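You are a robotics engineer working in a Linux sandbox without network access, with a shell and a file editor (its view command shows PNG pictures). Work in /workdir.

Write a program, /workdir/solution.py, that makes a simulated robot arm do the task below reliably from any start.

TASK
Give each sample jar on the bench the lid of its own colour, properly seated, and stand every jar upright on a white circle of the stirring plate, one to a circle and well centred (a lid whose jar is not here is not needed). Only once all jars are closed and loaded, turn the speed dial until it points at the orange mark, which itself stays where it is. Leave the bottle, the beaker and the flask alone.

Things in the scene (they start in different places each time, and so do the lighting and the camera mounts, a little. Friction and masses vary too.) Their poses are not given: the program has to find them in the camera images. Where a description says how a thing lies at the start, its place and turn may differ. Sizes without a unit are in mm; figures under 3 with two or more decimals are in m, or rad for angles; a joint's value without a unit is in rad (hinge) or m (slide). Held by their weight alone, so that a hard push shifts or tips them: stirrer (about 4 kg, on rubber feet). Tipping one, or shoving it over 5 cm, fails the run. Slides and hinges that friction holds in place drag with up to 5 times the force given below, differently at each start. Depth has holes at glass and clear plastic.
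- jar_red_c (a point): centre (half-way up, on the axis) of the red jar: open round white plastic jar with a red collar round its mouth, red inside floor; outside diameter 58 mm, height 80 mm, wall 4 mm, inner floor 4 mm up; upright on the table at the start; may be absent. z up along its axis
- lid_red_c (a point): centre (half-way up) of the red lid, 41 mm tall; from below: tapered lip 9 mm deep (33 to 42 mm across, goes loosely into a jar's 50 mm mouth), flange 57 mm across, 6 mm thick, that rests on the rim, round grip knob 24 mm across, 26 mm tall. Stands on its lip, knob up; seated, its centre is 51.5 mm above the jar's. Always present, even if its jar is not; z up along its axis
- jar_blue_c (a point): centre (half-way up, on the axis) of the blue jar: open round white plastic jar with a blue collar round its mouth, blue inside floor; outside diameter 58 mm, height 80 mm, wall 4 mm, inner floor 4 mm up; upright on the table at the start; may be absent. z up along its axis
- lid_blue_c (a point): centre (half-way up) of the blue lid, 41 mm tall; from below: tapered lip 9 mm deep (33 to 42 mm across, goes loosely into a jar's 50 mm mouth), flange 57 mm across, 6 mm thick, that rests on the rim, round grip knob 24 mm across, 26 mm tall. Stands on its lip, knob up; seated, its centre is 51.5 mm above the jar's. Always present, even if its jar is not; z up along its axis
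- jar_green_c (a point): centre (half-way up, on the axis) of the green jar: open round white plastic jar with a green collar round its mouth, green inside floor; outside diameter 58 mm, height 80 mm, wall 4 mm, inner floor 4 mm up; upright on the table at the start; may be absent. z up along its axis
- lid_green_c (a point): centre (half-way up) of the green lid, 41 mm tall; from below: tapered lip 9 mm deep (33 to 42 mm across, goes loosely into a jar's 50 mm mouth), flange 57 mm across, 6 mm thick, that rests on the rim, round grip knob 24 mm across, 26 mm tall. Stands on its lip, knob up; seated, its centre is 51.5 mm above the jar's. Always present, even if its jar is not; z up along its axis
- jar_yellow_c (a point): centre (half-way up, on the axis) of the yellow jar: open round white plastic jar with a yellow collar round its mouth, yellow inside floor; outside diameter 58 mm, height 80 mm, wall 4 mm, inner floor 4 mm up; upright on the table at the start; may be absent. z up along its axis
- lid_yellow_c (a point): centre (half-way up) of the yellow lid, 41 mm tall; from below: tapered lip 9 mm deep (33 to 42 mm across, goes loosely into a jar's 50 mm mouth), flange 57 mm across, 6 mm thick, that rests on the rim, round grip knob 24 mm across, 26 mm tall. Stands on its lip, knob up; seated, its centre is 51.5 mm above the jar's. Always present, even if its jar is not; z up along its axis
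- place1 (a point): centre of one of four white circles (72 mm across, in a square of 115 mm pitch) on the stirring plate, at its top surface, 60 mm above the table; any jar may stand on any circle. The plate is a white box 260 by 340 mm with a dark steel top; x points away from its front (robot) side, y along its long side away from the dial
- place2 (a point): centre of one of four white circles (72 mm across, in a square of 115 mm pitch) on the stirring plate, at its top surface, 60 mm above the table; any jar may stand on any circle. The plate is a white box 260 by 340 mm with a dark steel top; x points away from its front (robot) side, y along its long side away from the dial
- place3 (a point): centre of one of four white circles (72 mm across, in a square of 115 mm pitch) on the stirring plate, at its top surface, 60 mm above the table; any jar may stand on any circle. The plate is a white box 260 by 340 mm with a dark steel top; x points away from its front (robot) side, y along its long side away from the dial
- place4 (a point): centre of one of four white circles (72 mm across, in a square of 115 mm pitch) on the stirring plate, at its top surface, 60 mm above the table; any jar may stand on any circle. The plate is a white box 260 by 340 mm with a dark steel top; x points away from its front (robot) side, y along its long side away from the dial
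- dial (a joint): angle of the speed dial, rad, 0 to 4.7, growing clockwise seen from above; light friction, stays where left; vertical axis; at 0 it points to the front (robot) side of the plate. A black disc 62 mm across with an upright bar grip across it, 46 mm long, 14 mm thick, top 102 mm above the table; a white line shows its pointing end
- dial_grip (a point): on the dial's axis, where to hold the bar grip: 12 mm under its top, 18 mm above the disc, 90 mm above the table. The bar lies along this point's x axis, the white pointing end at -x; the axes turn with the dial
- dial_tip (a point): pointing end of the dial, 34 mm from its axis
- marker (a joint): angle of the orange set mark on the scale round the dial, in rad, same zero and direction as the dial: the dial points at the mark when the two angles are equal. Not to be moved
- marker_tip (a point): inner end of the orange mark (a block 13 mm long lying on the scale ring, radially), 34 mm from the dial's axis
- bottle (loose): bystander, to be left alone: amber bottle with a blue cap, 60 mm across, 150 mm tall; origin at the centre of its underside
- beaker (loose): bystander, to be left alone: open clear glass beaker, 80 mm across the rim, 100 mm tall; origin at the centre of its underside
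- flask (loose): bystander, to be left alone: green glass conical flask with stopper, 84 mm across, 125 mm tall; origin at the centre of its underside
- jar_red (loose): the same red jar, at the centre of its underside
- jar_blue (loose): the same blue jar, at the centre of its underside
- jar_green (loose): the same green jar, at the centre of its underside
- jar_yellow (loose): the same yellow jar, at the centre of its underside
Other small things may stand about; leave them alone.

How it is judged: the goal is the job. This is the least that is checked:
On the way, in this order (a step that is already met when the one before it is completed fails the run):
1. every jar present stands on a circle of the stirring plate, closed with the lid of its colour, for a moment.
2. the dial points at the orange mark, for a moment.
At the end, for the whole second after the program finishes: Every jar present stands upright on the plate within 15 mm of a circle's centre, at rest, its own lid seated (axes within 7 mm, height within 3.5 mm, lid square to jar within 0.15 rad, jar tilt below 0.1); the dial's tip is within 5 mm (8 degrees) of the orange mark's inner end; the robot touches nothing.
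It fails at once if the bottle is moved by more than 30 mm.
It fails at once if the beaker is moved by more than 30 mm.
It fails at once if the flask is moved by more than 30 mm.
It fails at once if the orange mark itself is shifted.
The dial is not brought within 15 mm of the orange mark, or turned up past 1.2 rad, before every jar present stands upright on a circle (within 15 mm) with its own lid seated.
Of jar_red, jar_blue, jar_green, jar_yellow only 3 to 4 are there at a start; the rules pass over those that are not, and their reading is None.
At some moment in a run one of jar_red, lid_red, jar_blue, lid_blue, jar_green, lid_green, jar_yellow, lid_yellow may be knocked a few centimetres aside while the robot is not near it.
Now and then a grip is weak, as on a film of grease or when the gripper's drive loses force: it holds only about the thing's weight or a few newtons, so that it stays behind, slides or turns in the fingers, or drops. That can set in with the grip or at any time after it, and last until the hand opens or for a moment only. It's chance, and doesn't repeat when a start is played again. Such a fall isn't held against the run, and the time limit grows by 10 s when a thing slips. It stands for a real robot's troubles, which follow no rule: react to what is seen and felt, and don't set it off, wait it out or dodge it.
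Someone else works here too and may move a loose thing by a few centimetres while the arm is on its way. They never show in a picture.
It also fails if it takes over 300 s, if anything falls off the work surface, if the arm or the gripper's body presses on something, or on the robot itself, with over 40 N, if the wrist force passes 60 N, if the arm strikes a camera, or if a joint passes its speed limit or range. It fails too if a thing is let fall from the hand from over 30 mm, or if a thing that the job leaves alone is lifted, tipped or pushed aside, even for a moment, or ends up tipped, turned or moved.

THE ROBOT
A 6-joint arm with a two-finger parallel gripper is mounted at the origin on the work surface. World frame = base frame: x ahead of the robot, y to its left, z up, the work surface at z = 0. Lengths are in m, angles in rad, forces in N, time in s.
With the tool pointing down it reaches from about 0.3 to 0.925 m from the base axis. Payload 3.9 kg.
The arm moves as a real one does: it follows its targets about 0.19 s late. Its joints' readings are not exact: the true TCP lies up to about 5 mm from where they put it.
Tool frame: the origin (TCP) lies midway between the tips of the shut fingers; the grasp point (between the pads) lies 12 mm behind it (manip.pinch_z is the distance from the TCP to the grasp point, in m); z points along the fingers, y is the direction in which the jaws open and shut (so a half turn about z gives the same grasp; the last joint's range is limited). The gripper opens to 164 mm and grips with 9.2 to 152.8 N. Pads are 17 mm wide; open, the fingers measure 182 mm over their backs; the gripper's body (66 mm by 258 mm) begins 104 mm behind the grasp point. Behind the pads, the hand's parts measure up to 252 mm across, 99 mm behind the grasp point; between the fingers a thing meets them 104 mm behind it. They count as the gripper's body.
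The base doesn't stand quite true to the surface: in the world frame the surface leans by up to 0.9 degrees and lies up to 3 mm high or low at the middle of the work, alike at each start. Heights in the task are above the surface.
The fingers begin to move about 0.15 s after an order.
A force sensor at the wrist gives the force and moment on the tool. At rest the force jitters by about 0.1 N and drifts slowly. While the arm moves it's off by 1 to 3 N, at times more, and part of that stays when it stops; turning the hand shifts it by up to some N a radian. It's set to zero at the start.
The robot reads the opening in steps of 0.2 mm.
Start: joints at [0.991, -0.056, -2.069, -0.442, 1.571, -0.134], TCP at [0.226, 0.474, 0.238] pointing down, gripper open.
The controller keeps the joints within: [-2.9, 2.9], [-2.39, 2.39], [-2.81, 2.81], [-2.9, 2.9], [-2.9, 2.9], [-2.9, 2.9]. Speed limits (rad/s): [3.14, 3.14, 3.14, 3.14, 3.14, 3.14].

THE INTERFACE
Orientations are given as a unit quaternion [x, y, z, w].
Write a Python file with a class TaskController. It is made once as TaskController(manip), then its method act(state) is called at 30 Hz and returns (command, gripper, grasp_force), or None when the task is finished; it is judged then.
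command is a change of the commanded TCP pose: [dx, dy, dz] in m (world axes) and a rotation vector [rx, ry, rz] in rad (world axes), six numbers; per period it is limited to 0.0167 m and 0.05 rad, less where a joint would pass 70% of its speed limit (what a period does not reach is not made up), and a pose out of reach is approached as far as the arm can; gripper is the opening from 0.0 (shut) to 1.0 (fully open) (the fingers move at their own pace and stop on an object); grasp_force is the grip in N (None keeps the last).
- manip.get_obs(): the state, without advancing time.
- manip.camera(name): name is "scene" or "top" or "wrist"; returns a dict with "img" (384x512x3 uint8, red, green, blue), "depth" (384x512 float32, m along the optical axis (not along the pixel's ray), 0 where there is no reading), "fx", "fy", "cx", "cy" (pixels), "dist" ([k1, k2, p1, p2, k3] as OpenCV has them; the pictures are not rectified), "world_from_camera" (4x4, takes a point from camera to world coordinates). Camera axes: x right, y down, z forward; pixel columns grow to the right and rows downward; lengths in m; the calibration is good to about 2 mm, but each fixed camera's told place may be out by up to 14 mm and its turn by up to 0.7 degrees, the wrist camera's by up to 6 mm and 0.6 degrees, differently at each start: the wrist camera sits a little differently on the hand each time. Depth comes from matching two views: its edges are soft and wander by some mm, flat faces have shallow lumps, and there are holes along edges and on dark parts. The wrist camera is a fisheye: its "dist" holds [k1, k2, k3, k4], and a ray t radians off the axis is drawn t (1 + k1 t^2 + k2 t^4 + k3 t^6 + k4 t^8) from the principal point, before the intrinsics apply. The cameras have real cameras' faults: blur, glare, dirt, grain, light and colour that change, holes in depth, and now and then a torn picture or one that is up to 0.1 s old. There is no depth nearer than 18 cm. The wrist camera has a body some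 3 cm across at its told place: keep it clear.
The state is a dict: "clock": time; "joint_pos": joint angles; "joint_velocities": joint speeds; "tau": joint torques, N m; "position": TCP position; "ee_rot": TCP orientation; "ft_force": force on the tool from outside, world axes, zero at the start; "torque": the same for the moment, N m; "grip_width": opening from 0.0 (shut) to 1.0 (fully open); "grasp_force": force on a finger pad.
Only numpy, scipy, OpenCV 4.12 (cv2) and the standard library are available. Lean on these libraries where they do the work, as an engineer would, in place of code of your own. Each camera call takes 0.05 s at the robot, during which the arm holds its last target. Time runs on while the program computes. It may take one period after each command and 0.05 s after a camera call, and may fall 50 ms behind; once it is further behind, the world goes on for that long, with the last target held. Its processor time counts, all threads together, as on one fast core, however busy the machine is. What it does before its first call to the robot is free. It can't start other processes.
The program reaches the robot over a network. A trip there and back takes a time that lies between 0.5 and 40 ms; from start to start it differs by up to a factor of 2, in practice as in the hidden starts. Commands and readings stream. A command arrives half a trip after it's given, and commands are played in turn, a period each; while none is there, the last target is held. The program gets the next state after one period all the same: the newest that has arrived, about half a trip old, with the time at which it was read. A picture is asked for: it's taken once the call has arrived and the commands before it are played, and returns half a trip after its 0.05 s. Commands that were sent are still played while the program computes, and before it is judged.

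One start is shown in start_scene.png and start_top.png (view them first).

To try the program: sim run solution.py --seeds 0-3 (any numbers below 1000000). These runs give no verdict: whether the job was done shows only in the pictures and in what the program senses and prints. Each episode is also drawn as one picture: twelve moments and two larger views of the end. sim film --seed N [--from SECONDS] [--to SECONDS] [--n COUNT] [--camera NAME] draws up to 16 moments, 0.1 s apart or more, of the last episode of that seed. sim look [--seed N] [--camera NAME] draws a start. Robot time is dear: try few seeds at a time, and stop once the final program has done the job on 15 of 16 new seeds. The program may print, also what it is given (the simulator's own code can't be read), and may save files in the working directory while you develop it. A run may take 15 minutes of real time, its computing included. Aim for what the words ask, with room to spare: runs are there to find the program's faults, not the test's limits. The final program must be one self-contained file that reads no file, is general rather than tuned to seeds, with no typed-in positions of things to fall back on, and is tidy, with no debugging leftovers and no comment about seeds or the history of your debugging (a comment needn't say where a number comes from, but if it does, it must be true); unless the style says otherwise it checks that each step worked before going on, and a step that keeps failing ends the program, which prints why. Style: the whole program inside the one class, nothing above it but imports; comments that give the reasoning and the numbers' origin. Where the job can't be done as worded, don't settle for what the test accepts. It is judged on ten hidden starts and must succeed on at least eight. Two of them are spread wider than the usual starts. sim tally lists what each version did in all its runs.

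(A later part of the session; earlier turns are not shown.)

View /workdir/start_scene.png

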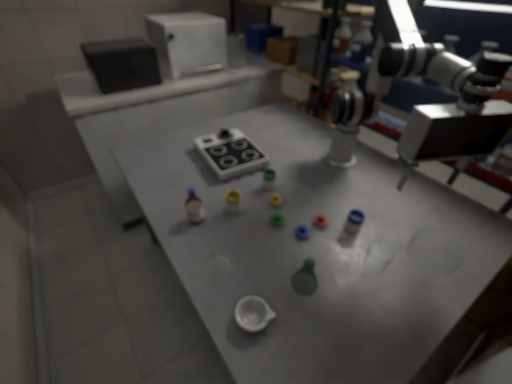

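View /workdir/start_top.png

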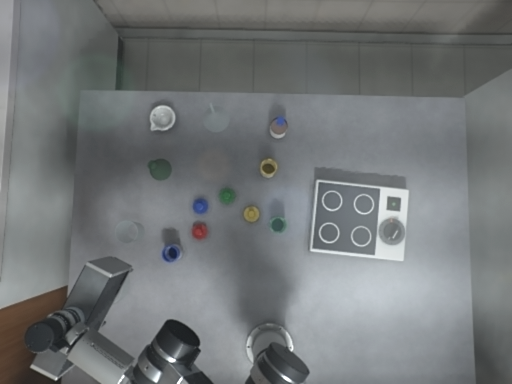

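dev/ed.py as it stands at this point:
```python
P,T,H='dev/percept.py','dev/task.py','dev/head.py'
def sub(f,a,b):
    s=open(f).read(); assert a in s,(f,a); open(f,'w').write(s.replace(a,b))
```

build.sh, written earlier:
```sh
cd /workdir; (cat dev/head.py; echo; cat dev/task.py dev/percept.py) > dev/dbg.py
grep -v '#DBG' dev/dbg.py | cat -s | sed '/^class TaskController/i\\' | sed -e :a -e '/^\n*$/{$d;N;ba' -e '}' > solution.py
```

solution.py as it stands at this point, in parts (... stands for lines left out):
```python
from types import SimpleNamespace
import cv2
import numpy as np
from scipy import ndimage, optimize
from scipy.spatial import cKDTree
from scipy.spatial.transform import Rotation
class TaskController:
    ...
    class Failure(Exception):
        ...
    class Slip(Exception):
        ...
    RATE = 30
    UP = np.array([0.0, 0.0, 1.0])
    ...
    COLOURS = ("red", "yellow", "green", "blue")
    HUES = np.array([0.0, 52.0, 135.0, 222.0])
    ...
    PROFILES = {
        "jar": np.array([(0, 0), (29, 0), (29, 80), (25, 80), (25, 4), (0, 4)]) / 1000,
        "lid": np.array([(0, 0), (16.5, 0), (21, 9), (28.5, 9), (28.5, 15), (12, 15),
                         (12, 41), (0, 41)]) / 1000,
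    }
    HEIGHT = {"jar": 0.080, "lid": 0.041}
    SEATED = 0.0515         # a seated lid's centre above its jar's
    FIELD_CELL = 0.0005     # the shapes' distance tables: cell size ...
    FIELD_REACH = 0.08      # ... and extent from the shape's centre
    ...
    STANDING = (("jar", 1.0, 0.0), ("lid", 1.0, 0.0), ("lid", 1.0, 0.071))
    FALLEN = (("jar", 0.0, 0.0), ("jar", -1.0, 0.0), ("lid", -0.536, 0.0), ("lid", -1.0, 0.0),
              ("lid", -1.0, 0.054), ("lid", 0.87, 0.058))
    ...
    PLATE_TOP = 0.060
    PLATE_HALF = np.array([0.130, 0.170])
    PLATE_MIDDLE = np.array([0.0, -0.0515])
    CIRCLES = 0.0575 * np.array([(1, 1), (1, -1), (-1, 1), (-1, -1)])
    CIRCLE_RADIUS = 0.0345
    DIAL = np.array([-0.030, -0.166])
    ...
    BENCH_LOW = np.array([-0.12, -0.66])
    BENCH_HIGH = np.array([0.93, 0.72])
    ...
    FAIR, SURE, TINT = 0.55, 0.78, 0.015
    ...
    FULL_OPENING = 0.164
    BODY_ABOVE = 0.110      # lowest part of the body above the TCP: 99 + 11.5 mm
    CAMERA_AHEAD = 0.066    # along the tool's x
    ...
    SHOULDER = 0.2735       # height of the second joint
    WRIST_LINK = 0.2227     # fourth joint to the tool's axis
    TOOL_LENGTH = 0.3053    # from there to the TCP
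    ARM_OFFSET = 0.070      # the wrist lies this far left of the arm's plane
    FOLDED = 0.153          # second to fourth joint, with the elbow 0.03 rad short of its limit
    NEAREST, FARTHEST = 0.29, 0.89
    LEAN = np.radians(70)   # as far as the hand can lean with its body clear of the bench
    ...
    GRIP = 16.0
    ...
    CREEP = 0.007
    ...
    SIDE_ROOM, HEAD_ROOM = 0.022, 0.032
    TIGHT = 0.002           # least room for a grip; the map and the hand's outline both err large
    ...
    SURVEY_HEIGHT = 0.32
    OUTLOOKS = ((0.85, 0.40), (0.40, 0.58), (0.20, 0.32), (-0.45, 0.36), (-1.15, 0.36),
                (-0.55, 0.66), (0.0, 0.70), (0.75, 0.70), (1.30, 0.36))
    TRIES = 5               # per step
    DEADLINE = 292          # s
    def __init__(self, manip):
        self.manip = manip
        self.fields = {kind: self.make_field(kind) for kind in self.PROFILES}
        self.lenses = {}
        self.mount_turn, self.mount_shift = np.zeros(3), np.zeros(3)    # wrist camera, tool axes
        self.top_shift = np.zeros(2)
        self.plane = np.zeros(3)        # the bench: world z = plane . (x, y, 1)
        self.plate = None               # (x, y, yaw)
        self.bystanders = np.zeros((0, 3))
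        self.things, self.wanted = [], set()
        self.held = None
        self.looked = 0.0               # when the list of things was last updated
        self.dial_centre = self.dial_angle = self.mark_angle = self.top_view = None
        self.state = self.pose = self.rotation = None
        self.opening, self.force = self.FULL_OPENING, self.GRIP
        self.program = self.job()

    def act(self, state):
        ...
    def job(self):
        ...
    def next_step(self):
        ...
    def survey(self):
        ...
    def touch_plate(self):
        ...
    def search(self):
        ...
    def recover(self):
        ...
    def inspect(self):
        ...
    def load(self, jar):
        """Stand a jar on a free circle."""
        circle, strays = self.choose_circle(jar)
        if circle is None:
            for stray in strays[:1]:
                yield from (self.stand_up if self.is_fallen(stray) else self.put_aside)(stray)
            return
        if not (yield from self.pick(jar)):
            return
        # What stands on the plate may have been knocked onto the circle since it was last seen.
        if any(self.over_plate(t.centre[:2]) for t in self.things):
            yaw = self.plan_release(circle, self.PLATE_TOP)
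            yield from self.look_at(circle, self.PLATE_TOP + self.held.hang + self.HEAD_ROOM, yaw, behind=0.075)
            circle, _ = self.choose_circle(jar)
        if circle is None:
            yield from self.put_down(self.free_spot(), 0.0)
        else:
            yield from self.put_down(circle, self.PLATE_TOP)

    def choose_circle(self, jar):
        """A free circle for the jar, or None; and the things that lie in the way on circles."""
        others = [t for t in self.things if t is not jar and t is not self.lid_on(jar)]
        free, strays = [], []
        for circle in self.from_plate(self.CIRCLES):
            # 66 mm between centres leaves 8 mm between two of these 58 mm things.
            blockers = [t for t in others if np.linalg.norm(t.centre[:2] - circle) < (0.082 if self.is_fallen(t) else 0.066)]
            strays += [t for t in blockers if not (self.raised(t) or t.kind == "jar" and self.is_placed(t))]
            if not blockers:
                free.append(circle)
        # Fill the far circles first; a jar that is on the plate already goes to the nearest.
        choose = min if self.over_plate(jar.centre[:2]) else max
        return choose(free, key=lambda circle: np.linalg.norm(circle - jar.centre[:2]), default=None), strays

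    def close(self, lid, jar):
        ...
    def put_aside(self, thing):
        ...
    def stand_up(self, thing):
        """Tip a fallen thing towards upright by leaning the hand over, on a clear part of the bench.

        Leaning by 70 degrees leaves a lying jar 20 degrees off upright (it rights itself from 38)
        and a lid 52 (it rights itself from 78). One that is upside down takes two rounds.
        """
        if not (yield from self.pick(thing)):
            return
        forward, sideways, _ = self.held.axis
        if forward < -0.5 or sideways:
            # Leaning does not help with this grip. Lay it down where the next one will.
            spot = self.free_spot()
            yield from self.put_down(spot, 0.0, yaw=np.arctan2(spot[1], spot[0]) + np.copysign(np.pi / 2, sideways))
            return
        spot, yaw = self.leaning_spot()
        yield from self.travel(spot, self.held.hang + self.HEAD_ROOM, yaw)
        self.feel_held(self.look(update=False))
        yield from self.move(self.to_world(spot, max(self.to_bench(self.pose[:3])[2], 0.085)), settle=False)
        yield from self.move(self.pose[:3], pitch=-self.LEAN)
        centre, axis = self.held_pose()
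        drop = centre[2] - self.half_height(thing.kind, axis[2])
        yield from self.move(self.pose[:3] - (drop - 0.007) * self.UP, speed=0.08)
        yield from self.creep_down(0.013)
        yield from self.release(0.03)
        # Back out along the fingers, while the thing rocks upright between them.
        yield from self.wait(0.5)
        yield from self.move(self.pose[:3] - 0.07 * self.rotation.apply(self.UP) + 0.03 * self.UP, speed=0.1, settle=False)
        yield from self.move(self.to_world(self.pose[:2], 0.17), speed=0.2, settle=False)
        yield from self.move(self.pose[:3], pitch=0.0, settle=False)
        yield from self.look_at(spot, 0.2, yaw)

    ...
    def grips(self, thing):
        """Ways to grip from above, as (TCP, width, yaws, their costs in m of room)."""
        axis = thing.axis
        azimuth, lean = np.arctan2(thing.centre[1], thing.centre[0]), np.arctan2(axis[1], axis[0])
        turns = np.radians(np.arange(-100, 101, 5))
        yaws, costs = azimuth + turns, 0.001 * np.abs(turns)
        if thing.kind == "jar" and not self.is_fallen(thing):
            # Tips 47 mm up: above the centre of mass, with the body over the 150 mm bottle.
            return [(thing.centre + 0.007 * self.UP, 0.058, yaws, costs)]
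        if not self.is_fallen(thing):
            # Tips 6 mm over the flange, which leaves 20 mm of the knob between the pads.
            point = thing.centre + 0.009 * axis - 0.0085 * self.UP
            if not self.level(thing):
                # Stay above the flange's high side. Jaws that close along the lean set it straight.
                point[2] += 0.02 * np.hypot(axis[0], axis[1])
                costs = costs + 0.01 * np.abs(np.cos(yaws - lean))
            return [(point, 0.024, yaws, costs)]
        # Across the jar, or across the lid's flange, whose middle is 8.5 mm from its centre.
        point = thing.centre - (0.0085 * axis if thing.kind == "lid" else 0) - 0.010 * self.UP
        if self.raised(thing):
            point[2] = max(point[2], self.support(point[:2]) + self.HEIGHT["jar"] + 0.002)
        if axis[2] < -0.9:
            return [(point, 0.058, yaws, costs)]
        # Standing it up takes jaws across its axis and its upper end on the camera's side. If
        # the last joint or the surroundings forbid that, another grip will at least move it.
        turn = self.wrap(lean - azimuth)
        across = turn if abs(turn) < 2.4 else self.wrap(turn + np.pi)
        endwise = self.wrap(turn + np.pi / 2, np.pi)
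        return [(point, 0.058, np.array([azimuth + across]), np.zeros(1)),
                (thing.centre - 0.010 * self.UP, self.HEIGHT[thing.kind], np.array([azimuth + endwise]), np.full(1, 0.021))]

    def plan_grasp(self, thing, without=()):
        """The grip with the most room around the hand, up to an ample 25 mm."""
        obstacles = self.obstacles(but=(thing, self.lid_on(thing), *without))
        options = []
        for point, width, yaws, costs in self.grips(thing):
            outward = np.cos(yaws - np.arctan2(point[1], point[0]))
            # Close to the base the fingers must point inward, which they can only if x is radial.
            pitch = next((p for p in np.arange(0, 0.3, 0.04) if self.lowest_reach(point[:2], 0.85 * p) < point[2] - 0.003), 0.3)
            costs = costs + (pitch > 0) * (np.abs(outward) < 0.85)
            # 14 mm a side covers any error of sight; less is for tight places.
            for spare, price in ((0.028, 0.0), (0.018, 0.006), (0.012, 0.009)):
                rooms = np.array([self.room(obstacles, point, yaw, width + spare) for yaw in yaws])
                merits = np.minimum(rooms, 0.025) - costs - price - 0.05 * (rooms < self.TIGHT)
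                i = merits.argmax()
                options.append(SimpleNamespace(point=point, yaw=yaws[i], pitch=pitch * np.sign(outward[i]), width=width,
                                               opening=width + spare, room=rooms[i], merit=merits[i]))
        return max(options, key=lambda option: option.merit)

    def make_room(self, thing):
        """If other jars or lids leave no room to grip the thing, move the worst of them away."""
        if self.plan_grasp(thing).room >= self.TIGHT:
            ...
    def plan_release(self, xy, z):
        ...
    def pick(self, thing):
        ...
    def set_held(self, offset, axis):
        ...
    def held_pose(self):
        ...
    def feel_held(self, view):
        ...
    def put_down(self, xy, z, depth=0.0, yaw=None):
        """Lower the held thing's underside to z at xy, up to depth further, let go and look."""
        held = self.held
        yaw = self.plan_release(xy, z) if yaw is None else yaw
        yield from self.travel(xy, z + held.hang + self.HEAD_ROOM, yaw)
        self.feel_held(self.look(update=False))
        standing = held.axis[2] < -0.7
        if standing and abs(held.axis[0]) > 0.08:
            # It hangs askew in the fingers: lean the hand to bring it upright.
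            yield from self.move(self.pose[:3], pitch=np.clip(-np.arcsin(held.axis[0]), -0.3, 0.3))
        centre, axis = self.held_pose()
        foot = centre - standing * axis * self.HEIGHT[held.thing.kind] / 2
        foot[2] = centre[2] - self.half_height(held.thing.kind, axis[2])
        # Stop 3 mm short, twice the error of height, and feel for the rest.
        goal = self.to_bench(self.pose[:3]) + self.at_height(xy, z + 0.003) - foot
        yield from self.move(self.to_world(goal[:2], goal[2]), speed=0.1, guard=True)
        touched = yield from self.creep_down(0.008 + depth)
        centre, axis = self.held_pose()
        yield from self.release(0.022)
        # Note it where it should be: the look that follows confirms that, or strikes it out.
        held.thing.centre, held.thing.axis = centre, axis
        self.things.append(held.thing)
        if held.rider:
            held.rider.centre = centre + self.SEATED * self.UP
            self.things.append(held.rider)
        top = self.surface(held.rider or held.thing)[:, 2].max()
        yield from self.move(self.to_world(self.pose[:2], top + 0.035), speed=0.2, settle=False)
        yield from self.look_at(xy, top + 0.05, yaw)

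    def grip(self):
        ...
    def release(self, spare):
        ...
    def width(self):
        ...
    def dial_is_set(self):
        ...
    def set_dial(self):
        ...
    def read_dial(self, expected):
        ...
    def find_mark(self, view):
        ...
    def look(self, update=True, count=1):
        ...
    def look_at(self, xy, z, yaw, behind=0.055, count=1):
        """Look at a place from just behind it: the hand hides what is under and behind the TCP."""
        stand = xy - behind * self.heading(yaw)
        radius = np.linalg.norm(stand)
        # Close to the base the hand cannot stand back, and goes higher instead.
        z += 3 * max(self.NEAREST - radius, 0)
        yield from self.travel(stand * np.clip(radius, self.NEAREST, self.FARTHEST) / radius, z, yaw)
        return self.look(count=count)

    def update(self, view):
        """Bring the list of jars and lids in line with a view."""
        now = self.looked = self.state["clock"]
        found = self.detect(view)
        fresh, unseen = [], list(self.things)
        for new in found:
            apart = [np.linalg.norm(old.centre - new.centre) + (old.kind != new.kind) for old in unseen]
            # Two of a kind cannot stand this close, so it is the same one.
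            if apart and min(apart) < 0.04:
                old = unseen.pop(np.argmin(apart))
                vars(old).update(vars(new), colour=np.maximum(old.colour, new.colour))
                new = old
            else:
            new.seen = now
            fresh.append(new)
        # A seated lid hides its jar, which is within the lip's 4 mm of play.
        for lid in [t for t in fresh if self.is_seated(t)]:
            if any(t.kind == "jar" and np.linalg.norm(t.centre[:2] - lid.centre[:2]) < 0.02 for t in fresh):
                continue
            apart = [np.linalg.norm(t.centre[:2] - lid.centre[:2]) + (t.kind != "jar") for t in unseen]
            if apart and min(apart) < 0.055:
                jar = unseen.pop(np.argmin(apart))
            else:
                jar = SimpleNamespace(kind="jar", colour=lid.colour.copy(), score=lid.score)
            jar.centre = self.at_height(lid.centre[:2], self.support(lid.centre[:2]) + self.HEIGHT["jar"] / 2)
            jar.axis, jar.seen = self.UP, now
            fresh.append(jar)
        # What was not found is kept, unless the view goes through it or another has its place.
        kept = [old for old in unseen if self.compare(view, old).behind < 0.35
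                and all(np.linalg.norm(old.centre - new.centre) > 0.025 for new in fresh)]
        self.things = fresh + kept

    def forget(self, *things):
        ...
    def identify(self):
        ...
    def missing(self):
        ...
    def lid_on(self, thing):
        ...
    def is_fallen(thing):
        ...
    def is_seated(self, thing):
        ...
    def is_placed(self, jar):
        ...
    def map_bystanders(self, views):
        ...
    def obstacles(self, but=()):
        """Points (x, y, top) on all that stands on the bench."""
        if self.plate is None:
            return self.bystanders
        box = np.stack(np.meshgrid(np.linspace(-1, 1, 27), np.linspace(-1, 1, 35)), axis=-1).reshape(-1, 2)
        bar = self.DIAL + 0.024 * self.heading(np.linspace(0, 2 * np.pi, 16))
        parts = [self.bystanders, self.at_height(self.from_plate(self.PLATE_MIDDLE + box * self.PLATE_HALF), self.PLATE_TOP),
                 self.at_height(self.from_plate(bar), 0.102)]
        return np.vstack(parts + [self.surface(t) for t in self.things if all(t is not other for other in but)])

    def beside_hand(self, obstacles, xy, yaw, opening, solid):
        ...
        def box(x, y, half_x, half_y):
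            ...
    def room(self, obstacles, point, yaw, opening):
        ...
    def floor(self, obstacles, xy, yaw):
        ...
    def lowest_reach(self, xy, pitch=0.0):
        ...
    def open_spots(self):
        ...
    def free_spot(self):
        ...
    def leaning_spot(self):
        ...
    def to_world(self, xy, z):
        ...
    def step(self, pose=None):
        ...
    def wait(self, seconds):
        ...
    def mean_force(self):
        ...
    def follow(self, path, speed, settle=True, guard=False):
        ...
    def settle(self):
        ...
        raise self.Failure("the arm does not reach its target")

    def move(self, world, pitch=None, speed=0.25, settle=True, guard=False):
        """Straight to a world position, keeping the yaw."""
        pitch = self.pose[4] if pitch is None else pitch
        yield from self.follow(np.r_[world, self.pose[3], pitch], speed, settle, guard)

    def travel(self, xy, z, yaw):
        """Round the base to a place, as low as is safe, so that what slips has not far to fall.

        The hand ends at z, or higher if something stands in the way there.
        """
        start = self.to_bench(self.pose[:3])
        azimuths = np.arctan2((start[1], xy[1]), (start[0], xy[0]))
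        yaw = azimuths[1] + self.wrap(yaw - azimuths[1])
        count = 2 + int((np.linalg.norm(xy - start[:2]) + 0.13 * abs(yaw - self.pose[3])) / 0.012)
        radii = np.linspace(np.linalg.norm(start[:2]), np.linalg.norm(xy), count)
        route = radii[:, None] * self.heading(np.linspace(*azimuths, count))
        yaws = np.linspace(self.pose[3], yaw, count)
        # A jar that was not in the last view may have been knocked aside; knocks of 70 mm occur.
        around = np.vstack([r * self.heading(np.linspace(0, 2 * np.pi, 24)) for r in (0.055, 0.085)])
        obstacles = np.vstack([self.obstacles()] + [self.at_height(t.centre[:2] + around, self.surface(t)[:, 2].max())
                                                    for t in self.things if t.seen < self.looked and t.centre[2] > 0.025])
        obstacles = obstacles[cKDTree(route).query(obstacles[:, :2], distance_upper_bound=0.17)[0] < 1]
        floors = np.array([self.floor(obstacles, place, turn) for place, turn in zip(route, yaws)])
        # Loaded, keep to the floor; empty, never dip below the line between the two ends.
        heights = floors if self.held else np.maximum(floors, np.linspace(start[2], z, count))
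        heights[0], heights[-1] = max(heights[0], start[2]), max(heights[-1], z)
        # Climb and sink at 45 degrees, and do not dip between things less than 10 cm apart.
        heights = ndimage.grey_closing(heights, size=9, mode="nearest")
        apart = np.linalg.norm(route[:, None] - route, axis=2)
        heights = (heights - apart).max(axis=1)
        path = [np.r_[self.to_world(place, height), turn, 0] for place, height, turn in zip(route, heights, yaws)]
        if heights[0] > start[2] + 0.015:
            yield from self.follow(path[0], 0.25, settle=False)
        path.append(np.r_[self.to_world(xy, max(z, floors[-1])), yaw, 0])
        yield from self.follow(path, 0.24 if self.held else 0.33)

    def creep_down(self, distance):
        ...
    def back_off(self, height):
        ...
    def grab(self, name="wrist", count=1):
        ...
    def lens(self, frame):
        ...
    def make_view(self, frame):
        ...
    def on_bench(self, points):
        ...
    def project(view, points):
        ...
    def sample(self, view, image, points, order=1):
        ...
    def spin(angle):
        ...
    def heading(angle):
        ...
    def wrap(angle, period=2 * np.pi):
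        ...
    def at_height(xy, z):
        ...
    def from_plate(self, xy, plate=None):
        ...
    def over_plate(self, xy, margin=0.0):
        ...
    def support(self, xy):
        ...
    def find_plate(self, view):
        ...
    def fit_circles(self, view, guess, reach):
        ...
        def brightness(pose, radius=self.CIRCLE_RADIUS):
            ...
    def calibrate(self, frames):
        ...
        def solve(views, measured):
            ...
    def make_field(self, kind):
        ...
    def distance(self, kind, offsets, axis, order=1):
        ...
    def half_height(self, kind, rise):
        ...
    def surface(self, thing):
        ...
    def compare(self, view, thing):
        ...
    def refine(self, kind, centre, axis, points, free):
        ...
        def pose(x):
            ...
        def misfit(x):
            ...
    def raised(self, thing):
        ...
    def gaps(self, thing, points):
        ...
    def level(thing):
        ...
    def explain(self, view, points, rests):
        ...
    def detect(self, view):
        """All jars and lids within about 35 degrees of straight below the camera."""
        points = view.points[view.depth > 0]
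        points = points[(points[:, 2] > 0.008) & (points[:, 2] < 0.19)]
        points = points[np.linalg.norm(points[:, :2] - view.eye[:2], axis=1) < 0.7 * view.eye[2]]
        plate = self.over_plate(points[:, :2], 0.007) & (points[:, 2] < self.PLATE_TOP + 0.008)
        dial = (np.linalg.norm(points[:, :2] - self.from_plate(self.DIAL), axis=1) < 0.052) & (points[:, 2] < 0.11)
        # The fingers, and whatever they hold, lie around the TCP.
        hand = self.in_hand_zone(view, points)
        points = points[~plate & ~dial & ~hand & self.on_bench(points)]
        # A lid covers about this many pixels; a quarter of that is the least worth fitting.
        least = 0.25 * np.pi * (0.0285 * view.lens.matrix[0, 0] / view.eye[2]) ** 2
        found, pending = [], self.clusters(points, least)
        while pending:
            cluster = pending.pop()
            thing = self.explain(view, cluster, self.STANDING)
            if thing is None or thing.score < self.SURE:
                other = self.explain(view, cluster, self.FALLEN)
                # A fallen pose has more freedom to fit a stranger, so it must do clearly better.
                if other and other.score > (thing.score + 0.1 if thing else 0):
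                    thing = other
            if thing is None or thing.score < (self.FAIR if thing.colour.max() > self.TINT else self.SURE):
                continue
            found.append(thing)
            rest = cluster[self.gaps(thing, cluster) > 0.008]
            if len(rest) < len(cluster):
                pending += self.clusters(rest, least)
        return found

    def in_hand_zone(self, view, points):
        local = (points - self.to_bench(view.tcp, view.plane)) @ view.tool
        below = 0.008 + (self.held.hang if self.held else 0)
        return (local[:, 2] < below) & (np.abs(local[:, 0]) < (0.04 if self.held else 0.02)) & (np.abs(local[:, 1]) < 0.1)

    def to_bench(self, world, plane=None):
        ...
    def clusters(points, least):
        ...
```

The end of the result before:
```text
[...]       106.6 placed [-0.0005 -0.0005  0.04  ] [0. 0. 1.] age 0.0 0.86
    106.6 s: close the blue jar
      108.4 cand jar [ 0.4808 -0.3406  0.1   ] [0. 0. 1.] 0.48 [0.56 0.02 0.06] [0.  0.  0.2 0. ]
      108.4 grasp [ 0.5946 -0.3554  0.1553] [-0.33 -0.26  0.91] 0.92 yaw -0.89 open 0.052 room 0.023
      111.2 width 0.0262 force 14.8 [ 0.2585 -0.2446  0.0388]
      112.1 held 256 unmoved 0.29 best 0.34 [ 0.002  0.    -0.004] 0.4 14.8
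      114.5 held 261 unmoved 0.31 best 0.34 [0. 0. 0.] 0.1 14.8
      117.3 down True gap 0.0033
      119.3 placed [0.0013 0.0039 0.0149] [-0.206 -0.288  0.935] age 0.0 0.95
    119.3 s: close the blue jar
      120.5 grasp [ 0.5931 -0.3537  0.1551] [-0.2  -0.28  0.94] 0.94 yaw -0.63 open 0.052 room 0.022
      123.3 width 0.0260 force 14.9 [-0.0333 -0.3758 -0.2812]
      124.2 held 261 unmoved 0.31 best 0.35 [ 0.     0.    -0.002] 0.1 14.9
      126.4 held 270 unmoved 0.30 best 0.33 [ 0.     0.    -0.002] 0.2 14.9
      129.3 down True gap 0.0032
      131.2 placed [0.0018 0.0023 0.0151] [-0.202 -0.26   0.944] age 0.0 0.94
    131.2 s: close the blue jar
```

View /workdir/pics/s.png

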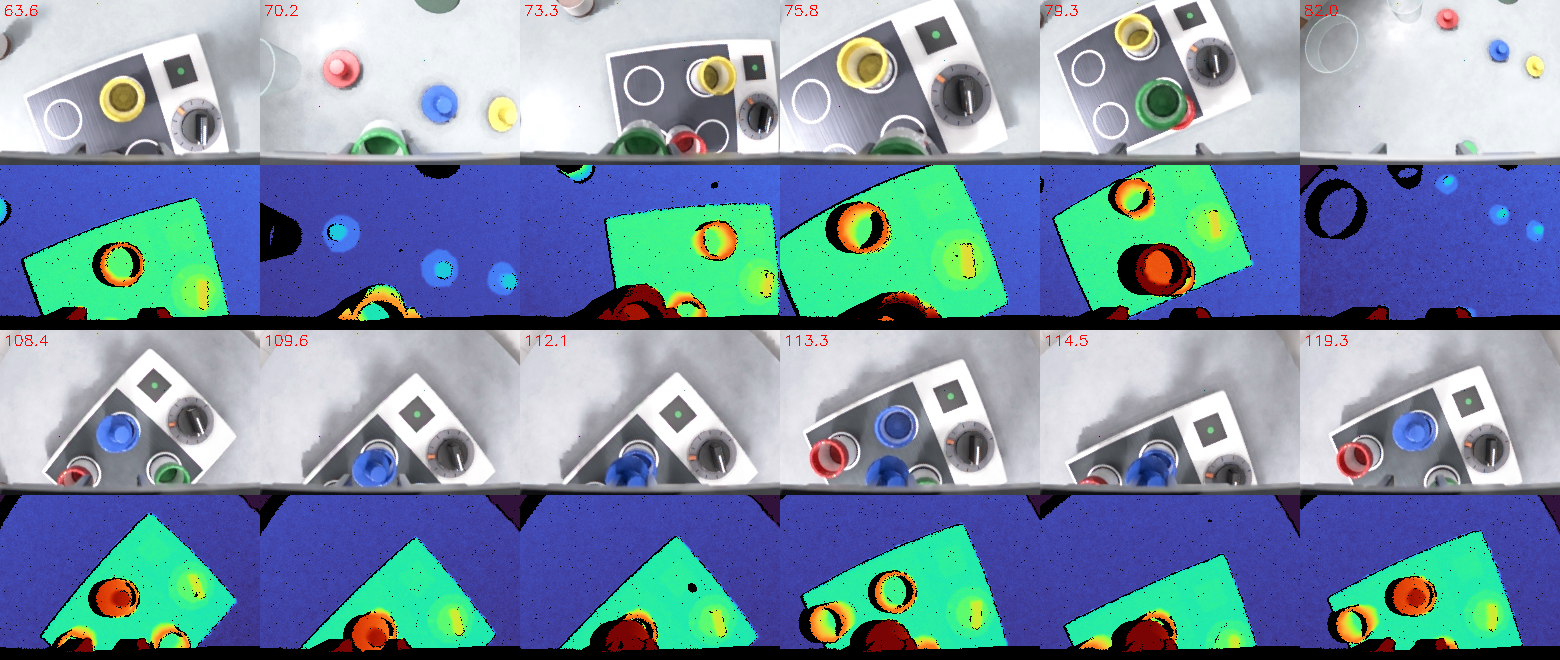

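```bash
cd /workdir; python3 - <<'E'
import sys;sys.path.insert(0,'dev')
from ed import *
sub(P,'''        """All jars and lids within about 35 degrees of straight below the camera."""
        points = view.points[view.depth > 0]
''','''        """The jars and lids within 35 degrees of straight below the camera, and the points left over."""
        # Leave out the fingers and what they hold, with the smear of depth along their edges.
        hand = (view.depth > 0) & self.in_hand_zone(view, view.points)
        points = view.points[(view.depth > 0) & ~cv2.dilate(hand.astype(np.uint8), np.ones((7, 7))).astype(bool)]
''')
sub(P,'''        # The fingers, and whatever they hold, lie around the TCP.
        hand = self.in_hand_zone(view, points)
        points = points[~plate & ~dial & ~hand & self.on_bench(points)]
''','''        points = points[~plate & ~dial & self.on_bench(points)]
''')
sub(P,"        found, pending = [], self.clusters(points, least)","        found, strange, pending = [], [np.zeros((0, 3))], self.clusters(points, least)")
sub(P,'''self.SURE):
                continue''','''self.SURE):
                strange.append(cluster[::3])
                continue''')
sub(P,"        return found\n","        return found, np.vstack(strange)\n")
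sub(P,'''        return (local[:, 2] < below) & (np.abs(local[:, 0]) < (0.04 if self.held else 0.02)) & (np.abs(local[:, 1]) < 0.1)''',
'''        ahead = 0.05 if self.held else 0.02
        return (local[..., 2] < below) & (np.abs(local[..., 0]) < ahead) & (np.abs(local[..., 1]) < 0.1)''')
sub(T,"        found = self.detect(view)\n","        found, strange = self.detect(view)\n")
sub(T,'''        self.things = fresh + kept
''','''        gone = [old for old in unseen if old.kind == "jar" and all(old is not other for other in kept)]
        count = [sum(t.kind == "jar" for t in things) for things in (self.things, fresh + kept)]
        self.vanished = gone[0].centre[:2] if count[1] < count[0] else None
        self.things = fresh + kept
        # Whatever else stands there, a half hidden jar for one, has to be kept clear of.
        for thing in self.things:
            strange = strange[self.gaps(thing, strange) > 0.014]
        self.clutter = np.vstack([np.zeros((0, 3))] + self.clusters(strange, 20))
''')
sub(H,"        self.bystanders = np.zeros((0, 3))\n","        self.bystanders = np.zeros((0, 3))  # mapped once\n        self.clutter = np.zeros((0, 3))     # unexplained points of the last look\n        self.vanished = None            # where a jar stood that the last look lost\n")
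sub(T,"        parts = [self.bystanders, self.at_height(self.from_plate(self.PLATE_MIDDLE + box * self.PLATE_HALF), self.PLATE_TOP),\n                 self.at_height","        parts = [self.bystanders, self.clutter,\n                 self.at_height(self.from_plate(self.PLATE_MIDDLE + box * self.PLATE_HALF), self.PLATE_TOP),\n                 self.at_height")
sub(T,'''        return self.look(count=count)
''','''        view = self.look(count=count)
        if self.vanished is not None:
            # It has most likely been knocked to where the hand hides it: stand back and look again.
            stand = self.vanished - 0.14 * self.heading(yaw)
            radius = np.linalg.norm(stand)
            yield from self.move(self.to_world(self.pose[:2], 0.28), settle=False)
            yield from self.travel(stand * np.clip(radius, self.NEAREST, self.FARTHEST) / radius, 0.28, yaw, low=False)
            view = self.look(count=count)
        return view
''')
sub(T,"    def travel(self, xy, z, yaw):","    def travel(self, xy, z, yaw, low=True):")
sub(T,"heights = floors if self.held else","heights = floors if self.held and low else")
sub(T,'''            if not blockers:
''','''            if not blockers and np.all(np.linalg.norm(self.clutter[:, :2] - circle, axis=1) > 0.04):
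''')
sub(T,'''yaw, behind=0.075)
            circle, _ = self.choose_circle(jar)
        if circle is None:''','''yaw, behind=0.1)
            circle, _ = self.choose_circle(jar)
        if circle is None:''')
sub(T,'''        # What stands on the plate may have been knocked onto the circle since it was last seen.
        if any(self.over_plate(t.centre[:2]) for t in self.things):
            yaw = self.plan_release(circle, self.PLATE_TOP)
            yield from self.look_at(circle, self.PLATE_TOP + self.held.hang + self.HEAD_ROOM, yaw, behind=0.1)
            circle, _ = self.choose_circle(jar)
        if circle is None:
            yield from self.put_down(self.free_spot(), 0.0)
        else:
            yield from self.put_down(circle, self.PLATE_TOP)
''','''        for _ in self.CIRCLES:
            planned = circle
            # What stands on the plate may have been knocked onto the circle since it was last seen.
            if any(self.over_plate(t.centre[:2]) for t in self.things):
                yaw = self.plan_release(circle, self.PLATE_TOP)
                yield from self.look_at(circle, self.PLATE_TOP + self.held.hang + self.HEAD_ROOM, yaw, behind=0.1)
                circle, _ = self.choose_circle(jar)
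            if circle is None:
                break
            if np.allclose(circle, planned):
                yield from self.put_down(circle, self.PLATE_TOP)
                return
        yield from self.put_down(self.free_spot(), 0.0)
''')
# tilted lids
sub(T,'''            point = thing.centre + 0.009 * axis - 0.0085 * self.UP
            if not self.level(thing):
                # Stay above the flange's high side. Jaws that close along the lean set it straight.
                point[2] += 0.02 * np.hypot(axis[0], axis[1])
                costs = costs + 0.01 * np.abs(np.cos(yaws - lean))
''','''            point = thing.centre + 0.0005 * axis
            if not self.level(thing):
                # A tilted knob jams between the pads, unless the hand can pitch to match it.
                yaws = azimuth + self.wrap(lean - azimuth, np.pi) + np.radians([-10, 0, 10])
                costs = np.array([0.003, 0, 0.003])
''')
sub(T,'''                options.append(SimpleNamespace(point=point, yaw=yaws[i], pitch=pitch * np.sign(outward[i]), width=width,
                                               opening=width + spare, room=rooms[i], merit=merits[i]))
        return max(options, key=lambda option: option.merit)
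''','''                options.append(SimpleNamespace(point=point, yaw=yaws[i], pitch=pitch * np.sign(outward[i]), width=width,
                                               opening=width + spare, room=rooms[i], merit=merits[i]))
        best = max(options, key=lambda option: option.merit)
        if not self.level(thing) and not self.is_fallen(thing):
            best.pitch = np.arctan2(thing.axis[:2] @ self.heading(best.yaw), thing.axis[2])
        return best
''')
sub(T,'''        centre, axis = self.held_pose()
        self.dbg('down', touched, 'gap %.4f' % (self.to_bench(self.pose[:3])[2] - held.hang - z + depth))  #DBG
''','''        centre, axis = self.held_pose()
        short = centre[2] - self.half_height(held.thing.kind, axis[2]) - (z - depth)
        self.dbg('down', touched, 'gap %.4f' % short)  #DBG
        if z > 0 and short > 0.006:
            # Something is under it, or a lid has missed the mouth; let go here, it might topple.
            print("    it does not go down all the way")
            yield from self.move(self.pose[:3] + 0.04 * self.UP, pitch=0.0, speed=0.15)
            yield from self.put_down(self.free_spot(), 0.0)
            return
''')
sub(T,"        touched = yield from self.creep_down(0.008 + depth)\n","        yield from self.creep_down(0.008 + depth)\n")
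sub(T,"self.dbg('down', touched, 'gap","self.dbg('down', 'gap")
sub(T,'''        self.clutter = np.vstack([np.zeros((0, 3))] + self.clusters(strange, 20))
''','''        self.clutter = np.vstack([np.zeros((0, 3))] + self.clusters(strange, 20))
        for c in self.clusters(strange, 20): self.dbg('clutter', len(c), c.mean(0).round(3)) if len(self.bystanders) and cKDTree(self.bystanders[:, :2]).query(c.mean(0)[:2])[0] > 0.02 else 0  #DBG
''')
E
sh dev/build.sh
for m in near askew; do (cat dev/dbg.py dev/harness.txt; echo "MODE='$m'") > dev/h_$m.py; done; (cat dev/dbg.py dev/harness.txt; echo "MODE='jarside_near'") > dev/h_jarside_near.py
(sim run dev/dbg.py --seeds 9,11 > o_a.txt & sim run dev/h_jarside_near.py --seeds 13 > o_b.txt & sim run dev/h_askew.py --seeds 10 > o_c.txt; wait); cat o_a.txt o_b.txt o_c.txt | grep -v -E " (cand|held|width|cue|bar|down) " | cut -c1-210
```

```text
seed 9: ran (173.87 s, 8.33 s of it while the program computed)
  peaks (forces smoothed over 0.04 s; joint_speed as a share of its limit): {'wrist_N': 22.51, 'joint_speed': 0.41}; upsets: ['jar_red was moved 22 mm at 20.7 s', 'lid_yellow knocked at 43.2 s']
  printed:
      18.8 cal [ 0.0014 -0.0051  0.    ] [ 0.0008 -0.0016  0.0029] [ 0.6219 -0.0982  0.1094] [-0.0076 -0.0083]
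      18.8 lid [0.6738 0.1226 0.0205] [0.   0.   0.   0.41] 0.94
      18.8 jar [0.6709 0.2253 0.04  ] [0.38 0.   0.   0.  ] 0.92
      18.8 lid [0.5881 0.2793 0.0203] [0.   0.   0.29 0.  ] 0.91
      18.8 lid [0.5414 0.1452 0.0206] [0.   0.32 0.   0.  ] 0.88
      18.8 lid [0.4538 0.0745 0.0199] [0.39 0.   0.   0.  ] 0.89
      18.8 jar [0.5321 0.43   0.04  ] [0.   0.34 0.   0.  ] 0.89
      18.8 jar [0.4391 0.3296 0.04  ] [0.   0.   0.28 0.  ] 0.93
      18.8 jar [0.3186 0.3312 0.04  ] [0.   0.   0.   0.32] 0.94
     18.8 s: load the red jar
      22.0 grasp [0.6555 0.216  0.04  ] [0. 0. 1.] 0.74 yaw 0.32 open 0.086 room 0.030
      33.0 placed [-0.0004 -0.0019  0.04  ] [0. 0. 1.] age 0.0 0.71
     33.0 s: load the green jar
      35.5 grasp [0.4377 0.3331 0.04  ] [0. 0. 1.] 0.87 yaw 0.74 open 0.086 room 0.026
      49.4 placed [ 0.     -0.0006  0.04  ] [0. 0. 1.] age 0.0 0.83
     49.4 s: load the blue jar
      52.3 new lid [0.4889 0.1868 0.0204] [-0. -0.  1.] 0.93 [0.   0.09 0.   0.  ]
      52.3 gone lid [0.5419 0.1443 0.0203]
      52.3 grasp [0.3192 0.3346 0.04  ] [0. 0. 1.] 0.8 yaw 0.81 open 0.086 room 0.098
      64.6 placed [ 0.0003 -0.0009  0.04  ] [0. 0. 1.] age 0.0 0.85
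     64.6 s: load the yellow jar
      67.1 grasp [0.5356 0.4341 0.04  ] [0. 0. 1.] 0.88 yaw 0.68 open 0.086 room 0.028
      79.5 placed [ 0.0029 -0.0023  0.04  ] [0. 0. 1.] age 0.0 0.7
     79.5 s: close the green jar
      81.8 grasp [0.5856 0.2808 0.0203] [0. 0. 1.] 0.91 yaw 0.45 open 0.052 room 0.059
      94.9 placed [-0.     -0.0009  0.0115] [ 0.007 -0.006  1.   ] age 0.0 0.88
     94.9 s: close the red jar
      97.0 new lid [ 0.5593 -0.1434  0.0923] [-0.15  0.68 -0.72] 0.68 [ 0.14  0.   -0.   -0.  ]
      97.0 gone jar [ 0.5704 -0.1565  0.1   ]
      100.0 new jar [ 0.568  -0.1611  0.1   ] [0. 0. 1.] 0.9 [0.26 0.   0.   0.  ]
      100.0 gone lid [ 0.5593 -0.1434  0.0923]
      100.0 grasp [0.4522 0.0736 0.0207] [-0.02  0.    1.  ] 0.94 yaw 0.07 open 0.052 room 0.035
      113.4 placed [-0.0007  0.0004  0.0206] [ 0.006 -0.005  1.   ] age 0.0 0.95
    113.4 s: close the red jar
      114.4 grasp [ 0.3986 -0.1499  0.0204] [-0.01  0.    1.  ] 0.95 yaw -0.36 open 0.052 room 0.055
      127.0 placed [0.0014 0.0006 0.0115] [0.009 0.002 1.   ] age 0.0 0.9
    127.0 s: close the blue jar
      129.1 grasp [0.6723 0.1224 0.0206] [-0.  0.  1.] 0.93 yaw 0.62 open 0.052 room 0.030
      142.9 placed [0.0019 0.0011 0.0116] [0.001 0.011 1.   ] age 0.0 0.91
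    142.9 s: close the yellow jar
      144.9 grasp [0.4899 0.187  0.0205] [-0.01  0.    1.  ] 0.94 yaw 0.36 open 0.052 room 1.000
      157.1 placed [ 0.0007 -0.0001  0.0114] [-0.007  0.002  1.   ] age 0.0 0.87
    158.8 s: set the dial
        dial at 0.36 rad, mark at 1.54 rad
      163.8 dial grip 0.013882920882603924 [-0.9303  1.2629  2.054 ]
      166.7 dial end [-0.      0.0001] [1.15   1.7113 2.7789] 0.013882920882603924 1.5375733360757002
        dial at 1.55 rad, mark at 1.54 rad
    Done after 172 s.
    data/r_22105112.pkl
seed 11: ran (154.52 s, 5.28 s of it while the program computed)
  peaks (forces smoothed over 0.04 s; joint_speed as a share of its limit): {'wrist_N': 25.45, 'joint_speed': 0.42}; upsets: ['jar_green knocked at 34.0 s']
  printed:
      18.3 cal [0.0081 0.0028 0.    ] [ 0.0043  0.     -0.0031] [ 0.4678 -0.2628 -0.1916] [ 0.0173 -0.0035]
      18.3 lid [0.6497 0.0258 0.0198] [0.53 0.   0.   0.  ] 0.94
      18.3 jar [0.5142 0.1319 0.04  ] [0.   0.   0.35 0.  ] 0.88
      18.3 lid [0.6012 0.2099 0.0202] [0.   0.   0.   0.55] 0.91
      18.3 jar [0.5458 0.3006 0.04  ] [0.   0.   0.   0.51] 0.88
      18.3 jar [0.4561 0.2077 0.04  ] [0.5 0.  0.  0. ] 0.96
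      18.3 lid [0.3504 0.2931 0.0208] [0.   0.45 0.   0.  ] 0.85
      18.3 lid [0.2934 0.3596 0.0204] [0.   0.   0.36 0.  ] 0.93
     18.3 s: load the green jar
      21.3 grasp [0.5168 0.1318 0.04  ] [0. 0. 1.] 0.74 yaw -0.01 open 0.086 room 0.025
      33.0 placed [-0.0023  0.0009  0.04  ] [0. 0. 1.] age 0.0 0.8
     33.0 s: load the red jar
      35.5 grasp [0.4594 0.2095 0.04  ] [0. 0. 1.] 0.72 yaw 0.43 open 0.086 room 0.068
      42.5 new jar [ 0.5613 -0.3166  0.1   ] [0. 0. 1.] 0.88 [0.   0.   0.37 0.  ]
      42.5 gone jar [ 0.511  -0.3294  0.1   ]
      47.8 placed [-0.0025  0.0013  0.04  ] [0. 0. 1.] age 0.0 0.87
     47.8 s: load the green jar
      49.2 grasp [ 0.5619 -0.3165  0.1   ] [0. 0. 1.] 0.85 yaw -0.51 open 0.086 room 0.047
      61.1 placed [ 0.0002 -0.0004  0.04  ] [0. 0. 1.] age 0.0 0.8
     61.1 s: load the blue jar
      63.8 grasp [0.5448 0.3025 0.04  ] [0. 0. 1.] 0.86 yaw 0.51 open 0.086 room 0.041
      76.0 placed [ 0.0003 -0.0003  0.04  ] [0. 0. 1.] age 0.0 0.84
     76.0 s: load the red jar
      77.5 grasp [ 0.3979 -0.3068  0.1   ] [0. 0. 1.] 0.84 yaw -0.66 open 0.086 room 0.047
      87.8 placed [ 0.     -0.0005  0.04  ] [0. 0. 1.] age 0.0 0.85
     87.8 s: close the green jar
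      90.8 grasp [0.2909 0.3625 0.0204] [-0.  0.  1.] 0.91 yaw 0.89 open 0.052 room 0.025
      105.6 placed [-0.     -0.0005  0.0118] [-0.009  0.004  1.   ] age 0.0 0.89
    105.6 s: close the red jar
      107.7 grasp [0.6473 0.0258 0.0205] [-0.01  0.    1.  ] 0.95 yaw 0.04 open 0.052 room 0.029
      120.5 placed [ 0.0008 -0.0007  0.0119] [ 0.002 -0.006  1.   ] age 0.0 0.9
    120.5 s: close the blue jar
      123.1 grasp [0.5976 0.2105 0.0206] [-0.01  0.    1.  ] 0.92 yaw 0.34 open 0.052 room 0.098
      135.9 placed [0.0015 0.0008 0.012 ] [-0.007  0.006  1.   ] age 0.0 0.92
    137.5 s: set the dial
        dial at 0.43 rad, mark at 2.47 rad
      142.4 dial grip 0.013882920882603924 [-0.1659  2.4935  2.5109]
      146.4 dial end [0.0007 0.0001] [1.7389 1.0322 3.7595] 0.013882920882603924 2.4737803441826793
        dial at 2.47 rad, mark at 2.47 rad
    Done after 153 s.
    data/r_22097808.pkl
seed 9 drawn, picture: /workdir/pics/film_24_9.png
seed 11 drawn, picture: /workdir/pics/film_24_11.png
2 run
seed 13: ran (197.16 s, 6.12 s of it while the program computed)
  peaks (forces smoothed over 0.04 s; joint_speed as a share of its limit): {'wrist_N': 25.22, 'joint_speed': 0.46}; upsets: ['jar_red was moved 32 mm at 14.9 s', 'jar_red knocked at 53.3 s']
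  printed:
      19.0 cal [ 0.0044 -0.0046  0.    ] [ 0.0009 -0.0019  0.0036] [ 0.5088 -0.1939 -0.0975] [-0.0091 -0.0141]
      19.0 jar [0.7185 0.0728 0.04  ] [0.   0.42 0.   0.  ] 0.92
      19.0 jar [0.6407 0.0047 0.04  ] [0.54 0.   0.   0.  ] 0.94
      19.0 lid [0.5867 0.2078 0.0203] [0.   0.38 0.   0.  ] 0.9
      19.0 lid [0.4989 0.0884 0.0208] [0.   0.   0.33 0.  ] 0.88
      19.0 lid [0.5283 0.3018 0.0199] [0.   0.   0.   0.46] 0.91
      19.0 lid [0.4752 0.4464 0.02  ] [0.49 0.   0.   0.  ] 0.86
      19.0 jar [0.4376 0.3395 0.04  ] [0.   0.   0.37 0.  ] 0.93
      21.6 gone jar [0.6407 0.0047 0.04  ]
      21.6 clutter 262 [ 0.636 -0.02   0.049]
      24.1 new jar [ 0.6185 -0.0193  0.04  ] [0. 0. 1.] 0.71 [0.5 0.  0.  0. ]
      24.1 grasp [0.7169 0.0706 0.04  ] [0. 0. 1.] 0.84 yaw -0.25 open 0.086 room 0.032
      44.2 new jar [ 0.2632 -0.4276  0.0284] [-1.    0.05  0.01] 0.95 [0.   0.31 0.   0.  ]
    HARNESS jar laid down
      47.0 grasp [0.4998 0.0892 0.0203] [-0.  0.  1.] 0.93 yaw 0.18 open 0.052 room 0.063
      60.5 gone jar [ 0.6188 -0.0166  0.04  ]
      63.3 new jar [0.6327 0.0373 0.04  ] [0. 0. 1.] 0.87 [0.54 0.   0.   0.  ]
      63.3 placed [ 0.0002 -0.0037  0.0202] [-0.015  0.022  1.   ] age 0.0 0.78
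    HARNESS lid near base
     63.3 s: load the red jar
      65.1 grasp [0.6335 0.0407 0.04  ] [0. 0. 1.] 0.83 yaw 0.06 open 0.086 room 0.074
      75.3 placed [-0.0005 -0.0002  0.04  ] [0. 0. 1.] age 0.0 0.87
     75.3 s: load the green jar
      78.0 grasp [0.4366 0.3425 0.04  ] [0. 0. 1.] 0.84 yaw 0.67 open 0.086 room 0.038
      91.5 placed [ 0.0002 -0.0005  0.04  ] [0. 0. 1.] age 0.0 0.81
     91.5 s: close the green jar
      93.9 grasp [0.2845 0.1542 0.0204] [-0.    0.01  1.  ] 0.92 yaw 0.50 open 0.052 room 1.000
      110.2 placed [ 0.0015 -0.0005  0.0115] [-0.001  0.004  1.   ] age 0.0 0.93
    110.2 s: close the red jar
      113.2 grasp [0.4768 0.4539 0.0204] [-0.01 -0.    1.  ] 0.94 yaw 1.81 open 0.052 room 0.026
      127.4 placed [-0.0001 -0.0007  0.0114] [-0.01   0.002  1.   ] age 0.0 0.9
    127.4 s: stand the yellow jar up
      130.7 grasp [ 0.2593 -0.4268  0.0283] [-1.    0.04 -0.  ] 0.93 yaw -3.18 open 0.086 room 0.085
      149.0 new jar [ 0.2369 -0.4281  0.04  ] [0. 0. 1.] 0.86 [0.   0.49 0.   0.  ]
    149.0 s: load the yellow jar
      150.9 grasp [ 0.2368 -0.4282  0.04  ] [0. 0. 1.] 0.82 yaw -1.07 open 0.086 room 0.070
      162.9 placed [ 0.     -0.0003  0.04  ] [0. 0. 1.] age 0.0 0.84
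    162.9 s: close the yellow jar
      165.2 grasp [0.5865 0.2064 0.0203] [ 0. -0.  1.] 0.93 yaw 0.34 open 0.052 room 0.049
      178.0 placed [-0.0009  0.0006  0.0114] [-0.     0.007  1.   ] age 0.0 0.89
    179.5 s: set the dial
        dial at 0.26 rad, mark at 2.58 rad
      184.4 dial grip 0.013882920882603924 [-0.2391  0.7426  0.8542]
      188.9 dial end [-0.0007  0.0005] [-2.4181  0.6219  7.3548] 0.013882920882603924 2.581952892232446
        dial at 2.58 rad, mark at 2.58 rad
    Done after 195 s.
    data/r_22109588.pkl
seed 13 drawn, picture: /workdir/pics/film_22_13.png
1 run
seed 10: ran (172.92 s, 5.38 s of it while the program computed)
  peaks (forces smoothed over 0.04 s; joint_speed as a share of its limit): {'wrist_N': 23.64, 'joint_speed': 0.42}; upsets: ['lid_blue knocked at 17.9 s']
  printed:
      18.5 cal [-0.0053  0.0011  0.    ] [ 0.0032  0.0035 -0.003 ] [ 0.5426 -0.2926 -0.1393] [ 0.0087 -0.0095]
      18.5 lid [0.5822 0.158  0.0194] [0.   0.   0.37 0.  ] 0.92
      18.5 lid [0.4335 0.0919 0.0206] [0.   0.   0.   0.48] 0.9
      18.5 lid [0.6703 0.2074 0.0205] [0.   0.39 0.   0.  ] 0.9
      18.5 jar [0.5643 0.268  0.04  ] [0.   0.   0.   0.51] 0.95
      18.5 lid [0.4476 0.1877 0.0208] [0.53 0.   0.   0.  ] 0.88
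      18.5 jar [0.3862 0.2534 0.04  ] [0.   0.   0.33 0.  ] 0.92
      18.5 jar [0.3772 0.355  0.04  ] [0.47 0.   0.   0.  ] 0.9
      21.9 grasp [0.5646 0.2696 0.04  ] [0. 0. 1.] 0.9 yaw 0.45 open 0.086 room 0.045
      33.4 placed [-0.0003 -0.0008  0.04  ] [0. 0. 1.] age 0.0 0.85
      35.7 new lid [0.4786 0.0855 0.0204] [0.   0.01 1.  ] 0.95 [0.  0.  0.  0.5]
      35.7 gone lid [0.4335 0.0919 0.0206]
      36.7 grasp [0.4783 0.086  0.0205] [-0.    0.01  1.  ] 0.93 yaw 0.18 open 0.052 room 0.043
      47.5 placed [-0.007  -0.0066  0.0151] [-0.252 -0.242  0.937] age 0.0 0.93
    HARNESS lid askew
      50.0 grasp [0.5841 0.1589 0.0203] [-0.01  0.    1.  ] 0.92 yaw 0.27 open 0.052 room 0.054
      62.2 placed [ 0.0004 -0.0001  0.0113] [-0.001 -0.002  1.   ] age 0.0 0.86
    HARNESS wrong lid
     62.2 s: clear the red jar's mouth
      63.1 grasp [0.3767 0.3602 0.0912] [-0.    0.01  1.  ] 0.89 yaw 0.76 open 0.052 room 0.012
      72.7 placed [0.0014 0.0005 0.0203] [0.005 0.003 1.   ] age 0.0 0.93
     72.7 s: load the green jar
      74.7 grasp [0.387  0.2564 0.04  ] [0. 0. 1.] 0.85 yaw 0.67 open 0.086 room 0.027
      88.7 placed [-0.0003 -0.0005  0.04  ] [0. 0. 1.] age 0.0 0.86
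     88.7 s: load the red jar
      91.7 grasp [0.3771 0.3603 0.04  ] [0. 0. 1.] 0.89 yaw 0.76 open 0.086 room 0.050
      105.3 placed [ 0.0001 -0.0009  0.04  ] [0. 0. 1.] age 0.0 0.88
    105.3 s: close the blue jar
      107.4 grasp [ 0.594  -0.3547  0.155 ] [-0.25 -0.24  0.94] 0.89 yaw 0.76 open 0.052 room 0.016
      121.5 placed [0.0014 0.0008 0.0115] [-0.003  0.002  1.   ] age 0.0 0.92
    121.5 s: close the green jar
      125.1 grasp [0.2794 0.431  0.0203] [-0.  0.  1.] 0.94 yaw 1.17 open 0.052 room 0.028
      139.7 placed [-0.0003  0.0008  0.0115] [0.009 0.013 1.   ] age 0.0 0.89
    139.7 s: close the red jar
      142.1 grasp [0.4458 0.1885 0.0204] [0.   0.01 1.  ] 0.9 yaw 0.40 open 0.052 room 1.000
      155.0 placed [0.0012 0.0004 0.0115] [0.003 0.004 1.   ] age 0.0 0.9
    156.5 s: set the dial
        dial at 0.40 rad, mark at 2.22 rad
      161.4 dial grip 0.013882920882603924 [ 0.2408 -0.1453  0.0728]
      165.2 dial end [-0.0006  0.0003] [-4.2627  1.4908  8.8225] 0.013882920882603924 2.2168869026771763
        dial at 2.19 rad, mark at 2.22 rad
    Done after 171 s.
    data/r_22106288.pkl
seed 10 drawn, picture: /workdir/pics/film_21_10.png
1 run
```

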